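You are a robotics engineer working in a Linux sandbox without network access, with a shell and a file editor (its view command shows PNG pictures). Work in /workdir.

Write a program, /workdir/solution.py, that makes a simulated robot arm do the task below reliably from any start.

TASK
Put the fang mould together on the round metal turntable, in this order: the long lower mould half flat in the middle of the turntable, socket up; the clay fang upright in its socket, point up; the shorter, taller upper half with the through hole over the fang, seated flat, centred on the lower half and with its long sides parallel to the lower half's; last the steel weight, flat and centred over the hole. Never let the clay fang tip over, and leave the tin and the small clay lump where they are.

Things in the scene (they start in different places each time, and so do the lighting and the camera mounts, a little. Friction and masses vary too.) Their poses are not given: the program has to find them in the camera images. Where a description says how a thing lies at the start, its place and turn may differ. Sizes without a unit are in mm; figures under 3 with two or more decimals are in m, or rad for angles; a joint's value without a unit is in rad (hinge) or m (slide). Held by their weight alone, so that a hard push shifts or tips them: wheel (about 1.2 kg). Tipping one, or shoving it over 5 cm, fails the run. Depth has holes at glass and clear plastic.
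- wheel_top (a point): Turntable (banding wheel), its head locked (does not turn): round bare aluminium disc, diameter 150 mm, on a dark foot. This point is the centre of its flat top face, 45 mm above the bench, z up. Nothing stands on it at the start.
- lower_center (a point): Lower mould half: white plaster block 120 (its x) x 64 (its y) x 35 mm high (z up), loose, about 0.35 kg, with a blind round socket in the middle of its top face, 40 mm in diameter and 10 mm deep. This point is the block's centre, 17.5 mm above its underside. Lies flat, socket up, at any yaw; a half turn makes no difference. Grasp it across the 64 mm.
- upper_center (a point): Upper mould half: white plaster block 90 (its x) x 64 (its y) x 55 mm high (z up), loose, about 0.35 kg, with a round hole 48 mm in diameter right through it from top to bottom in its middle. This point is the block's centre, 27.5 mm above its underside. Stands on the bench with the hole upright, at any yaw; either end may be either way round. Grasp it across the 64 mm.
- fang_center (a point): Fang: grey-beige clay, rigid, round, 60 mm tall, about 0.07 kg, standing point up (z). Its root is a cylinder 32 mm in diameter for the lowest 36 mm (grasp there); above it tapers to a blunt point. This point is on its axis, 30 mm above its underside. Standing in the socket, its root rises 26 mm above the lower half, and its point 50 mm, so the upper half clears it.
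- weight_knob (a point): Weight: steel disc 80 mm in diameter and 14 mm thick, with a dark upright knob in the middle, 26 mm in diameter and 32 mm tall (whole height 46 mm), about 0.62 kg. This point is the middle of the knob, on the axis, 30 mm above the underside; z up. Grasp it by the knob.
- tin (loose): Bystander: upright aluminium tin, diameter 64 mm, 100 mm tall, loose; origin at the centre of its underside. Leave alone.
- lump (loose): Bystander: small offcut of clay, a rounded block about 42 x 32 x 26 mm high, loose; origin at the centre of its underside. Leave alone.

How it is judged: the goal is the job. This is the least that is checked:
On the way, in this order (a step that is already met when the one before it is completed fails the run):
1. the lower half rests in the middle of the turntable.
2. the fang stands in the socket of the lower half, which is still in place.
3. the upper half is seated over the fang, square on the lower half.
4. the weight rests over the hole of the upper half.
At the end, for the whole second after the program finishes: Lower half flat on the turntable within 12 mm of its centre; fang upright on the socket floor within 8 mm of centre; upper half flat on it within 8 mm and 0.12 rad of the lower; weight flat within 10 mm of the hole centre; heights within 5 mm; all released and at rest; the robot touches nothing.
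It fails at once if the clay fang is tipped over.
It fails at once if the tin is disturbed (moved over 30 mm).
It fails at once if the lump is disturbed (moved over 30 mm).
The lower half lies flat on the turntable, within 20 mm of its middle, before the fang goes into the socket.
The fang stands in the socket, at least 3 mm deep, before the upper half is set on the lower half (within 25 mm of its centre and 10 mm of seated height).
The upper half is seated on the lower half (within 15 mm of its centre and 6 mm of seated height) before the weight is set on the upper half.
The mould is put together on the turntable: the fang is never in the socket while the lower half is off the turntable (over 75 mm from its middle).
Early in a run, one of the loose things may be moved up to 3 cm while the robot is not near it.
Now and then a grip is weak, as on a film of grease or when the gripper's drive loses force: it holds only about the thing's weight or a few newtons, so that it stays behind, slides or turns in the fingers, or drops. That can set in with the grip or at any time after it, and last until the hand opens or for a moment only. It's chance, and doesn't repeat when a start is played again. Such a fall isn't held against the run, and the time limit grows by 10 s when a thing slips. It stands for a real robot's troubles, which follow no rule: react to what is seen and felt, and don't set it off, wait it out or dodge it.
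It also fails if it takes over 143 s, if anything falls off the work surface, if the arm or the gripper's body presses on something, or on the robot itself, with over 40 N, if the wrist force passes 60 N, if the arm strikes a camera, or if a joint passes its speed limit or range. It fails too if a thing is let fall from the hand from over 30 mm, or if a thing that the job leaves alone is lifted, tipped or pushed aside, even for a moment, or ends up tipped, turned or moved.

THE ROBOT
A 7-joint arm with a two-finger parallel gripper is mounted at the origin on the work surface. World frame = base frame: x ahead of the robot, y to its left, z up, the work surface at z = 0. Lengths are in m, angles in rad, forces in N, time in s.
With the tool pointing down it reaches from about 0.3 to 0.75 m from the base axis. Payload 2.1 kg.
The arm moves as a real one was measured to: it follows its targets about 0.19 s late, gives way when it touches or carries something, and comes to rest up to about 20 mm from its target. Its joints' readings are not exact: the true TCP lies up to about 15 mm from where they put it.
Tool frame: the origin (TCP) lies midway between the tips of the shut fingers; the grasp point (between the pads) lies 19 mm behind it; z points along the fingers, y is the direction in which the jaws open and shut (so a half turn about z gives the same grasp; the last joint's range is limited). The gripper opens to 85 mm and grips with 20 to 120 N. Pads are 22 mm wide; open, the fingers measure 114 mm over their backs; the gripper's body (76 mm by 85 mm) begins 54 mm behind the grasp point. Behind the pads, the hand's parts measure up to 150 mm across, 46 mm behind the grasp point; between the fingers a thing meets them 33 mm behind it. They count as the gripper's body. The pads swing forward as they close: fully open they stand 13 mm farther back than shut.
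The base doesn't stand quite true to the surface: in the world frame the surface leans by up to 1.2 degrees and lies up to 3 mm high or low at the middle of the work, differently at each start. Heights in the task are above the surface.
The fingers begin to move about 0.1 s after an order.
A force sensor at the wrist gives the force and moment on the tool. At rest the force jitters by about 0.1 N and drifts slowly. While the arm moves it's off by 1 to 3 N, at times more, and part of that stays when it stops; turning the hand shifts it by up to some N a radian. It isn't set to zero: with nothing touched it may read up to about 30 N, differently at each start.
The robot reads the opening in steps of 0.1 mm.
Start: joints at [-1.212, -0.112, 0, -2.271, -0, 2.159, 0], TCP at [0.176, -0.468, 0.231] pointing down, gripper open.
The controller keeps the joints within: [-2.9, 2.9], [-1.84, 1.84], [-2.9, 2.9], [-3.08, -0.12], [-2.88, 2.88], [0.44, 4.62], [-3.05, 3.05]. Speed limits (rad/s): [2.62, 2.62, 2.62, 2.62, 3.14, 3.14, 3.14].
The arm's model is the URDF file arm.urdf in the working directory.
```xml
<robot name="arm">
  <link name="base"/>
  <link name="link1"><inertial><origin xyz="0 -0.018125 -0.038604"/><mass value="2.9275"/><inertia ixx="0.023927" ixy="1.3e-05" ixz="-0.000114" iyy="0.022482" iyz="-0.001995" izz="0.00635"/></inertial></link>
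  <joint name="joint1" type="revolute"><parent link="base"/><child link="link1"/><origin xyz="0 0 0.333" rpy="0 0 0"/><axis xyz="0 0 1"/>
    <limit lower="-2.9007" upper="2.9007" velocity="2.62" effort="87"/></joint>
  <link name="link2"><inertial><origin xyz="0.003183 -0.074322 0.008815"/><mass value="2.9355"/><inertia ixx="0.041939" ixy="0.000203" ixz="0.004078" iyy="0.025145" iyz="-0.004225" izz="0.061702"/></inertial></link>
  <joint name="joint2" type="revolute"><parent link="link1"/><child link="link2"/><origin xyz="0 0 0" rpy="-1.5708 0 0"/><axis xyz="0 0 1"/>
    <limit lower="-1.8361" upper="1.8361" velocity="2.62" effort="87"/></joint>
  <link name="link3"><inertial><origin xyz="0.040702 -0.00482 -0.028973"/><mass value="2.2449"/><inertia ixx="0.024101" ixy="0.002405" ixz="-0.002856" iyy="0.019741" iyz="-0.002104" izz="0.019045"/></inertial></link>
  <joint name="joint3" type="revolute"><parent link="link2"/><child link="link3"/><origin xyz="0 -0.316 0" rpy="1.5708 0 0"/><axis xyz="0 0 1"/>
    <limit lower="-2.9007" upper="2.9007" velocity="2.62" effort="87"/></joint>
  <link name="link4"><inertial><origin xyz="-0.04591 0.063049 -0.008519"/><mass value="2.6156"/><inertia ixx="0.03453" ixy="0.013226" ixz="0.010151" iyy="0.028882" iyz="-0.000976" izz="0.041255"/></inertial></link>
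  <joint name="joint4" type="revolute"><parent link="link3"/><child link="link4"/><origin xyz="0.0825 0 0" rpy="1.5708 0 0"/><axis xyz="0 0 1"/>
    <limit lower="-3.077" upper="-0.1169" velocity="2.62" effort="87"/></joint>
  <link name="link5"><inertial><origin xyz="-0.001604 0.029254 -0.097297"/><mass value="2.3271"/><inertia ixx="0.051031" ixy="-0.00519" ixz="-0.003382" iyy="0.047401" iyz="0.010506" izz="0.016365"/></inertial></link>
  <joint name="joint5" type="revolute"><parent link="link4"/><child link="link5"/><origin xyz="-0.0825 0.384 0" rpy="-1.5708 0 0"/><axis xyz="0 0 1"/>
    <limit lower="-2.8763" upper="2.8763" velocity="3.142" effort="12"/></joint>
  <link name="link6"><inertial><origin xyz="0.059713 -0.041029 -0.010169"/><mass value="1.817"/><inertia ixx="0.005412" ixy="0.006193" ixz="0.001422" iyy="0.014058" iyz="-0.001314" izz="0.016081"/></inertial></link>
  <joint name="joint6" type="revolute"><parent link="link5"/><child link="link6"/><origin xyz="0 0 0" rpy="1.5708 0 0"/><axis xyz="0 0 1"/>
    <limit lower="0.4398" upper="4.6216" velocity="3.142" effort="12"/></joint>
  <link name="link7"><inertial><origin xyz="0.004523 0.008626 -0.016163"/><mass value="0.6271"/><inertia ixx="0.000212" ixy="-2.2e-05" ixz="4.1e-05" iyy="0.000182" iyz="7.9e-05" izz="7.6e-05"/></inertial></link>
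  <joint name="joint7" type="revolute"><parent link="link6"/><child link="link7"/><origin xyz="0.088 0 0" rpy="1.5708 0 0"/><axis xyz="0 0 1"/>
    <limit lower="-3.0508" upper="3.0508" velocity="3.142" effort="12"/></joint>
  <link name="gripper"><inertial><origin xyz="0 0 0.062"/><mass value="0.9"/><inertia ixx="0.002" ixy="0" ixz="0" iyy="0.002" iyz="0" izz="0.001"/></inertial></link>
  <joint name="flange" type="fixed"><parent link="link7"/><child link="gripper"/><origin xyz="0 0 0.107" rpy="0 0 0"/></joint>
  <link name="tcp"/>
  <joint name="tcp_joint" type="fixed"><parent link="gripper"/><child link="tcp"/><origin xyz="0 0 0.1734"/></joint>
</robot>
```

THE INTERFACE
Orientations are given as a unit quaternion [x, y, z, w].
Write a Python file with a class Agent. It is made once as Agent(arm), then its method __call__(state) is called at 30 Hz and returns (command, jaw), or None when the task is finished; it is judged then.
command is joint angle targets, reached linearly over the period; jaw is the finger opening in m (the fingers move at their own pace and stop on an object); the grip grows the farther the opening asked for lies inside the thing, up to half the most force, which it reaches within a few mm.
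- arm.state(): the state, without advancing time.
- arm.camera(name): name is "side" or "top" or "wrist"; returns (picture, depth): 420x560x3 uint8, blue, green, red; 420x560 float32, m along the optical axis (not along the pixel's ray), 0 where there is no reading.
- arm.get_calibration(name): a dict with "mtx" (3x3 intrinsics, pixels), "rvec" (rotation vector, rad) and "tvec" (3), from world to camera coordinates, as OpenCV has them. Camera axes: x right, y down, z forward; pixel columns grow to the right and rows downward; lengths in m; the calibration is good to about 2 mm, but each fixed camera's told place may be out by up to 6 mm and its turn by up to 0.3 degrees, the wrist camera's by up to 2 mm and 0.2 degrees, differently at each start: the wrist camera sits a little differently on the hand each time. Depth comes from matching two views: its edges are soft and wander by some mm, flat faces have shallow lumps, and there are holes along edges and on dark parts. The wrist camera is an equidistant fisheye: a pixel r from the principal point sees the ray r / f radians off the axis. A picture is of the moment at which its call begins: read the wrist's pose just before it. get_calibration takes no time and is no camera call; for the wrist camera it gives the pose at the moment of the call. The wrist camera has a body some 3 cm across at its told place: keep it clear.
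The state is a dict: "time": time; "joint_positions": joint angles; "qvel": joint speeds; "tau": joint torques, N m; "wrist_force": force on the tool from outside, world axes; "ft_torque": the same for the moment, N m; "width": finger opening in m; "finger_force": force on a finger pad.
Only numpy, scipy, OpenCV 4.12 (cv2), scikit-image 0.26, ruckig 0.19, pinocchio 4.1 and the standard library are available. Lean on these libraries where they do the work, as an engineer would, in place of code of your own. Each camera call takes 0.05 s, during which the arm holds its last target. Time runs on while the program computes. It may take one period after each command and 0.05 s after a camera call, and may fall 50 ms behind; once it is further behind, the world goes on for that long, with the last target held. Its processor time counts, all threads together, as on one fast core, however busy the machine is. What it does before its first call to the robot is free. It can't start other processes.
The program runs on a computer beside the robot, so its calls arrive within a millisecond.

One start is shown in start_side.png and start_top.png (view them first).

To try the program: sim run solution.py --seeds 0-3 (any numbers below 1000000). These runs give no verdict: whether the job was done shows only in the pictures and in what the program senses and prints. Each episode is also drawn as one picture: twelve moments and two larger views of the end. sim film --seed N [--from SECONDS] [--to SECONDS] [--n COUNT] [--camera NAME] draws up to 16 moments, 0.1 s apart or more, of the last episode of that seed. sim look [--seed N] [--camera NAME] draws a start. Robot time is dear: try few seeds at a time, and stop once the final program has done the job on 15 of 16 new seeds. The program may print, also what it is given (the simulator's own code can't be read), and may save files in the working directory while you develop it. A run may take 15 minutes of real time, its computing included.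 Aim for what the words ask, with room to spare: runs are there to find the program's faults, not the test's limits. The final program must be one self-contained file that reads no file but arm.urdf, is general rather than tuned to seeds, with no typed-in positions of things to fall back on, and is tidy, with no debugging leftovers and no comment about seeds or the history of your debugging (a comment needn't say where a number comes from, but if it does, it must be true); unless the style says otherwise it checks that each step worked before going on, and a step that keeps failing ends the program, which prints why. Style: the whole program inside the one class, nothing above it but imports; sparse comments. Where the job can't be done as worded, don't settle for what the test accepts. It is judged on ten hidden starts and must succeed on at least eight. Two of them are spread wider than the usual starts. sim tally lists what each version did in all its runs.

View /workdir/start_side.png

View /workdir/start_top.png

```bash
cd /workdir; ls -la; sim --help; sim run --help; sim look --help; sim film --help; nproc; python -V
```

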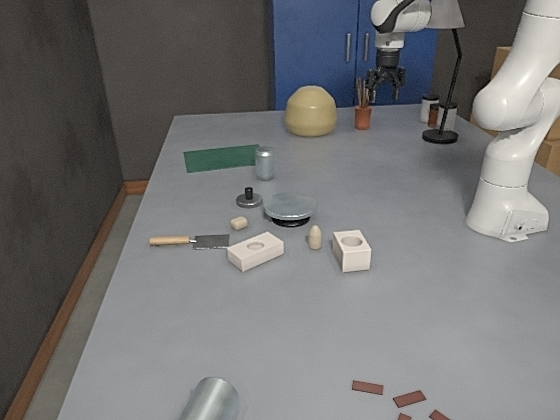

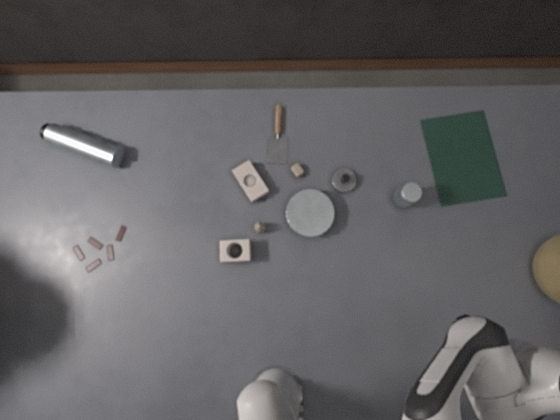

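```text
total 600
drwxr-xr-x  3 agent agent   4096 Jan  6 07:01 .
drwxr-xr-x 23 root  root    4096 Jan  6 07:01 ..
-rw-r--r--  1 agent agent   3548 Jan  1  1970 arm.urdf
drwxr-xr-x  2 agent agent   4096 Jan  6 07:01 pics
-rw-r--r--  1 agent agent 310093 Jan  1  1970 start_side.png
-rw-r--r--  1 agent agent 285461 Jan  1  1970 start_top.png
usage: sim [-h] {run,look,film,tally} ...

positional arguments:
  {run,look,film,tally}

options:
  -h, --help            show this help message and exit
usage: sim run [-h] [--seeds SEEDS] [--film] program

positional arguments:
  program

options:
  -h, --help     show this help message and exit
  --seeds SEEDS
  --film
usage: sim look [-h] [--seed SEED] [--camera CAMERA]

options:
  -h, --help       show this help message and exit
  --seed SEED
  --camera CAMERA
usage: sim film [-h] [--seed SEED] [--from START] [--to STOP] [--n N]
                [--camera CAMERA]

options:
  -h, --help       show this help message and exit
  --seed SEED
  --from START
  --to STOP
  --n N
  --camera CAMERA
4
Python 3.13.15
```

```bash
cd /workdir; mkdir -p d; cat > cap.py <<'E'
import numpy as np, pickle, time, os
class Agent:
    def __init__(s, arm):
        s.arm=arm
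    def __call__(s, st):
        d={'st':st}
        for n in ['side','top','wrist']:
            d[n]=(s.arm.get_calibration(n),)+tuple(s.arm.camera(n))
        i=0
        while os.path.exists(f'd/c{i}.pkl'): i+=1
        pickle.dump(d,open(f'd/c{i}.pkl','wb'))
        print(i,st,[d[n][0] for n in ['side','top','wrist']] if i==0 else '')
        return None
E
time sim run cap.py --seeds 0-7; ls pics d; sim tally
```

```text
seed 0: ran (1.45 s)
  peaks (forces smoothed over 0.04 s; joint_speed as a share of its limit): {'wrist_N': 0.07, 'joint_speed': 0.0}
  printed:
    3 {'time': 0.0, 'joint_positions': array([-1.21200298e+00, -1.08712266e-01,  5.98695777e-06, -2.27011413e+00,
           -1.37114933e-07,  2.15930332e+00,  5.72748653e-06]), 'qvel': array([-0.00092757, -0.00062217, -0.00098938, -0.000154  ,  0.00056668,
            0.00137325,  0.00101766]), 'tau': array([-1.03490397e-01, -2.69100853e+01, -2.26170558e-01,  2.30440771e+01,
            6.66093319e-01,  2.44248908e+00, -2.48285123e-02]), 'wrist_force': array([ 2.98257555,  5.56919862, -9.31798961]), 'ft_torque': array([ 0.17045604, -0.01055104,  0.04543808]), 'finger_force': 0.0, 'width': 0.085386} 
seed 1: ran (1.45 s)
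  peaks (forces smoothed over 0.04 s; joint_speed as a share of its limit): {'wrist_N': 0.05, 'joint_speed': 0.0}
  printed:
    0 {'time': 0.0, 'joint_positions': array([-1.21199938e+00, -1.08716262e-01,  7.55233913e-07, -2.27011856e+00,
            1.05755109e-06,  2.15931190e+00, -1.64587048e-06]), 'qvel': array([-0.00097354,  0.00022991,  0.00093159,  0.00107355,  0.00057129,
            0.00075727,  0.00030959]), 'tau': array([ 4.25950334e-01, -2.70457613e+01,  3.56066932e-01,  2.30029549e+01,
            6.78309776e-01,  2.43269499e+00, -2.52121686e-02]), 'wrist_force': array([ 0.78422699, -5.42571849, -2.40591127]), 'ft_torque': array([ 0.01495704, -0.01340722,  0.00990034]), 'finger_force': 0.0, 'width': 0.085386} [{'mtx': array([[450.2765457 ,   0.        , 282.19608804],
           [  0.        , 450.2765457 , 214.26115802],
           [  0.        ,   0.        ,   1.        ]]), 'rvec': array([ 0.15155812,  2.6366303 , -1.59624509]), 'tvec': array([0.55297511, 0.03166493, 1.21285394])}, {'mtx': array([[372.26907535,   0.        , 279.48890229],
           [  0.        , 372.26907535, 210.03721984],
           [  0.        ,   0.        ,   1.        ]]), 'rvec': array([ 2.07394517, -2.16240759,  0.20084017]), 'tvec': array([-5.72396826e-04,  5.53835602e-01,  1.11680168e+00])}, {'mtx': array([[325.1922621 ,   0.        , 273.56876907],
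           [  0.        , 325.1922621 , 211.57578693],
           [  0.        ,   0.        ,   1.        ]]), 'rvec': array([-2.82016726, -0.51083137, -0.07130204]), 'tvec': array([ 0.01336409, -0.51623307,  0.23928699])}]
seed 2: ran (1.45 s)
  peaks (forces smoothed over 0.04 s; joint_speed as a share of its limit): {'wrist_N': 0.04, 'joint_speed': 0.0}
  printed:
    1 {'time': 0.0, 'joint_positions': array([-1.21199428e+00, -1.08707458e-01,  3.08128462e-06, -2.27011457e+00,
           -3.19027511e-06,  2.15931644e+00,  9.78959644e-07]), 'qvel': array([ 5.10216776e-04,  1.12619025e-03,  6.57873441e-04, -4.81497363e-04,
            9.26172238e-05,  4.65226580e-04, -4.32560633e-04]), 'tau': array([ -0.22803068, -26.87730234,  -0.37167898,  23.05374163,
             0.66764919,   2.44587156,  -0.03490273]), 'wrist_force': array([-0.22445953, -1.97180294, -8.02743436]), 'ft_torque': array([ 0.05006907, -0.11438877,  0.02467494]), 'finger_force': 0.0, 'width': 0.085386} 
seed 3: ran (1.45 s)
  peaks (forces smoothed over 0.04 s; joint_speed as a share of its limit): {'wrist_N': 0.07, 'joint_speed': 0.0}
  printed:
    2 {'time': 0.0, 'joint_positions': array([-1.21199798e+00, -1.08727985e-01, -5.02056559e-07, -2.27011729e+00,
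            6.07974033e-06,  2.15931217e+00,  2.11890475e-06]), 'qvel': array([ 1.08087634e-04,  6.12266796e-04, -5.24898834e-05, -4.64927031e-04,
            2.08317308e-04, -1.01843364e-03, -2.57690831e-04]), 'tau': array([-5.40592441e-01, -2.72111262e+01, -7.16116762e-01,  2.29194798e+01,
            6.57137710e-01,  2.42335055e+00, -2.18946055e-02]), 'wrist_force': array([2.66409352, 0.07153382, 0.4094371 ]), 'ft_torque': array([-0.00577254, -0.03996292,  0.01357419]), 'finger_force': 0.0, 'width': 0.085386} 
seed 4: ran (1.45 s)
  peaks (forces smoothed over 0.04 s; joint_speed as a share of its limit): {'wrist_N': 0.05, 'joint_speed': 0.0}
  printed:
    6 {'time': 0.0, 'joint_positions': array([-1.21199862e+00, -1.08721980e-01,  2.04672545e-06, -2.27011346e+00,
            1.88910645e-06,  2.15930981e+00, -6.03509011e-06]), 'qvel': array([-3.22329023e-04,  9.17448445e-05, -9.12246283e-04,  1.28348505e-03,
            4.75790764e-04, -2.39098924e-04, -9.74301986e-04]), 'tau': array([  0.33308814, -27.16501859,   0.24070511,  22.95818274,
             0.66504225,   2.43397322,  -0.0371632 ]), 'wrist_force': array([-6.7236018 , -0.63716619, -1.99078286]), 'ft_torque': array([-0.01983608,  0.17574708,  0.06890336]), 'finger_force': 0.0, 'width': 0.085386} 
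seed 5: ran (1.45 s)
  peaks (forces smoothed over 0.04 s; joint_speed as a share of its limit): {'wrist_N': 0.06, 'joint_speed': 0.0}
  printed:
    7 {'time': 0.0, 'joint_positions': array([-1.21199747e+00, -1.08703836e-01,  1.09395858e-06, -2.27012052e+00,
            2.40673937e-06,  2.15930830e+00, -7.13944145e-06]), 'qvel': array([-0.00057396, -0.0005551 ,  0.00054267,  0.00032087,  0.00052233,
           -0.00150461, -0.00078821]), 'tau': array([-1.58252985e-01, -2.67719597e+01, -2.94142481e-01,  2.30809872e+01,
            6.64276401e-01,  2.45276848e+00, -2.12339705e-02]), 'wrist_force': array([ 1.20647829, -6.52577249, -1.30055274]), 'ft_torque': array([-0.44024682, -0.038924  , -0.19137937]), 'finger_force': 0.0, 'width': 0.085386} 
seed 6: ran (1.45 s)
  peaks (forces smoothed over 0.04 s; joint_speed as a share of its limit): {'wrist_N': 0.05, 'joint_speed': 0.0}
  printed:
    4 {'time': 0.0, 'joint_positions': array([-1.21200332e+00, -1.08715460e-01,  8.76945228e-07, -2.27011665e+00,
           -4.17018673e-06,  2.15931448e+00, -7.24096118e-07]), 'qvel': array([ 4.69159299e-05, -3.59210156e-04, -5.03297032e-04,  5.74039644e-04,
            1.04879177e-04, -6.67904480e-05,  1.00330981e-03]), 'tau': array([  0.33110949, -26.95859255,   0.23700493,  23.02545833,
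             0.66249904,   2.44217503,  -0.03183819]), 'wrist_force': array([-2.83968166,  7.46304367,  0.8172706 ]), 'ft_torque': array([ 0.23620804,  0.1137357 , -0.21597708]), 'finger_force': 0.0, 'width': 0.085386} 
seed 7: ran (1.45 s)
  peaks (forces smoothed over 0.04 s; joint_speed as a share of its limit): {'wrist_N': 0.06, 'joint_speed': 0.0}
  printed:
    5 {'time': 0.0, 'joint_positions': array([-1.21200206e+00, -1.08707500e-01,  2.89173796e-07, -2.27012254e+00,
            1.91539780e-06,  2.15930816e+00, -9.15537828e-07]), 'qvel': array([ 0.00020003, -0.00015468,  0.00064241, -0.00052495,  0.00028596,
            0.00026147,  0.00041752]), 'tau': array([-3.77676267e-01, -2.68779548e+01, -5.61984454e-01,  2.30633370e+01,
            6.60366324e-01,  2.43564735e+00, -2.39044293e-02]), 'wrist_force': array([ 1.57868769, -5.2316889 ,  0.5598869 ]), 'ft_torque': array([-0.13092446, -0.03801799, -0.03982352]), 'finger_force': 0.0, 'width': 0.085386} 
8 run
d:
c0.pkl
c1.pkl
c2.pkl
c3.pkl
c4.pkl
c5.pkl
c6.pkl
c7.pkl

pics:
version 1, cap.py: 8 runs, on seeds 0-7; peak wrist force 0 N, highest fall 0 mm, largest shift of a thing to be left alone 0 mm
The program as it stands hasn't run.

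real	0m9.973s
user	0m0.019s
sys	0m0.018s
```

```bash
cd /workdir; cat > v.py <<'E'
import pickle,cv2,numpy as np
from scipy.spatial.transform import Rotation as R
np.set_printoptions(precision=4,suppress=True)
def cloud(c,dep,fish=False):
    K=c['mtx'];v,u=np.mgrid[:420,:560]
    x=(u-K[0,2])/K[0,0];y=(v-K[1,2])/K[1,1]
    if fish:
        r=np.hypot(x,y);s=np.tan(r)/np.maximum(r,1e-9);x=x*s;y=y*s
    P=np.dstack([x*dep,y*dep,dep]);Rm=cv2.Rodrigues(c['rvec'])[0]
    return (P-c['tvec'])@Rm
rows=[];hs=[]
for i in range(8):
    d=pickle.load(open(f'd/c{i}.pkl','rb'))
    c,im,dep=d['top']
    P=cloud(c,dep)
    h=cv2.applyColorMap(np.clip((P[...,2]+.02)/.13*255,0,255).astype(np.uint8),cv2.COLORMAP_TURBO);h[dep==0]=0
    rows.append(cv2.resize(np.hstack([im[100:320,150:450],h[100:320,150:450]]),None,fx=1.5,fy=1.5))
    for n in ['side','top','wrist']:
        c=d[n][0];Rm=cv2.Rodrigues(c['rvec'])[0];print(n,-Rm.T@c['tvec'],Rm[2],c['mtx'][0,0],c['mtx'][:2,2])
cv2.imwrite('d/a.png',np.vstack([np.hstack(rows[i:i+2]) for i in range(0,8,2)]))
o=[]
for n in ['side','top','wrist']:
    c,im,dep=d[n];P=cloud(c,dep,n=='wrist')
    h=cv2.applyColorMap(np.clip((P[...,2]+.02)/.13*255,0,255).astype(np.uint8),cv2.COLORMAP_TURBO);h[dep==0]=0
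    o.append(np.vstack([im,h]))
cv2.imwrite('d/b.png',np.hstack(o))
E
python v.py
```

View /workdir/d/a.png

View /workdir/d/b.png

```text
side [0.667  0.991  0.5923] [-0.0983 -0.8805 -0.4637] 450.2765457017898 [282.1961 214.2612]
top [ 0.3293 -0.0232  1.2021] [ 0.1915 -0.0004 -0.9815] 372.2690753494936 [279.4889 210.0372]
wrist [ 0.1385 -0.4077  0.3722] [ 0.0963 -0.2581 -0.9613] 325.19226210127806 [273.5688 211.5758]
side [0.6512 0.9857 0.6311] [-0.068  -0.8696 -0.4891] 450.2765457017898 [282.1961 214.2612]
top [ 0.3166 -0.0243  1.2025] [ 0.2066 -0.0111 -0.9784] 372.2690753494936 [279.4889 210.0372]
wrist [ 0.1385 -0.4077  0.3722] [ 0.0963 -0.2581 -0.9613] 325.19226210127806 [273.5688 211.5758]
side [0.6255 0.9966 0.5869] [-0.0745 -0.8939 -0.4421] 450.2765457017898 [282.1961 214.2612]
top [ 0.31   -0.0313  1.1978] [ 0.1929  0.0158 -0.9811] 372.2690753494936 [279.4889 210.0372]
wrist [ 0.1385 -0.4077  0.3722] [ 0.0963 -0.2581 -0.9613] 325.19226210127806 [273.5688 211.5758]
side [0.6578 0.9695 0.5948] [-0.0876 -0.8793 -0.4682] 450.2765457017898 [282.1961 214.2612]
top [ 0.3273 -0.0482  1.18  ] [ 0.1994  0.0078 -0.9799] 372.2690753494936 [279.4889 210.0372]
wrist [ 0.1385 -0.4077  0.3722] [ 0.0963 -0.2581 -0.9613] 325.19226210127806 [273.5688 211.5758]
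side [0.6662 0.9746 0.5985] [-0.1109 -0.887  -0.4482] 450.2765457017898 [282.1961 214.2612]
top [ 0.3635 -0.0428  1.197 ] [ 0.17    0.0021 -0.9854] 372.2690753494936 [279.4889 210.0372]
wrist [ 0.1385 -0.4077  0.3722] [ 0.0963 -0.2581 -0.9613] 325.19226210127806 [273.5688 211.5758]
side [0.6334 0.9619 0.6198] [-0.0815 -0.862  -0.5003] 450.2765457017898 [282.1961 214.2612]
top [ 0.2951 -0.0532  1.1813] [ 0.2213  0.0328 -0.9747] 372.2690753494936 [279.4889 210.0372]
wrist [ 0.1385 -0.4077  0.3722] [ 0.0963 -0.2581 -0.9613] 325.19226210127806 [273.5688 211.5758]
side [0.6799 0.9654 0.6079] [-0.1257 -0.8749 -0.4678] 450.2765457017898 [282.1961 214.2612]
top [ 0.3246 -0.0334  1.2076] [ 0.1971  0.0118 -0.9803] 372.2690753494936 [279.4889 210.0372]
wrist [ 0.1385 -0.4077  0.3722] [ 0.0963 -0.2581 -0.9613] 325.19226210127806 [273.5688 211.5758]
side [0.6404 0.9766 0.6173] [-0.0806 -0.8797 -0.4687] 450.2765457017898 [282.1961 214.2612]
top [ 0.3198 -0.0331  1.1888] [ 0.1955 -0.0024 -0.9807] 372.2690753494936 [279.4889 210.0372]
wrist [ 0.1385 -0.4077  0.3722] [ 0.0963 -0.2581 -0.9613] 325.19226210127806 [273.5688 211.5758]
```

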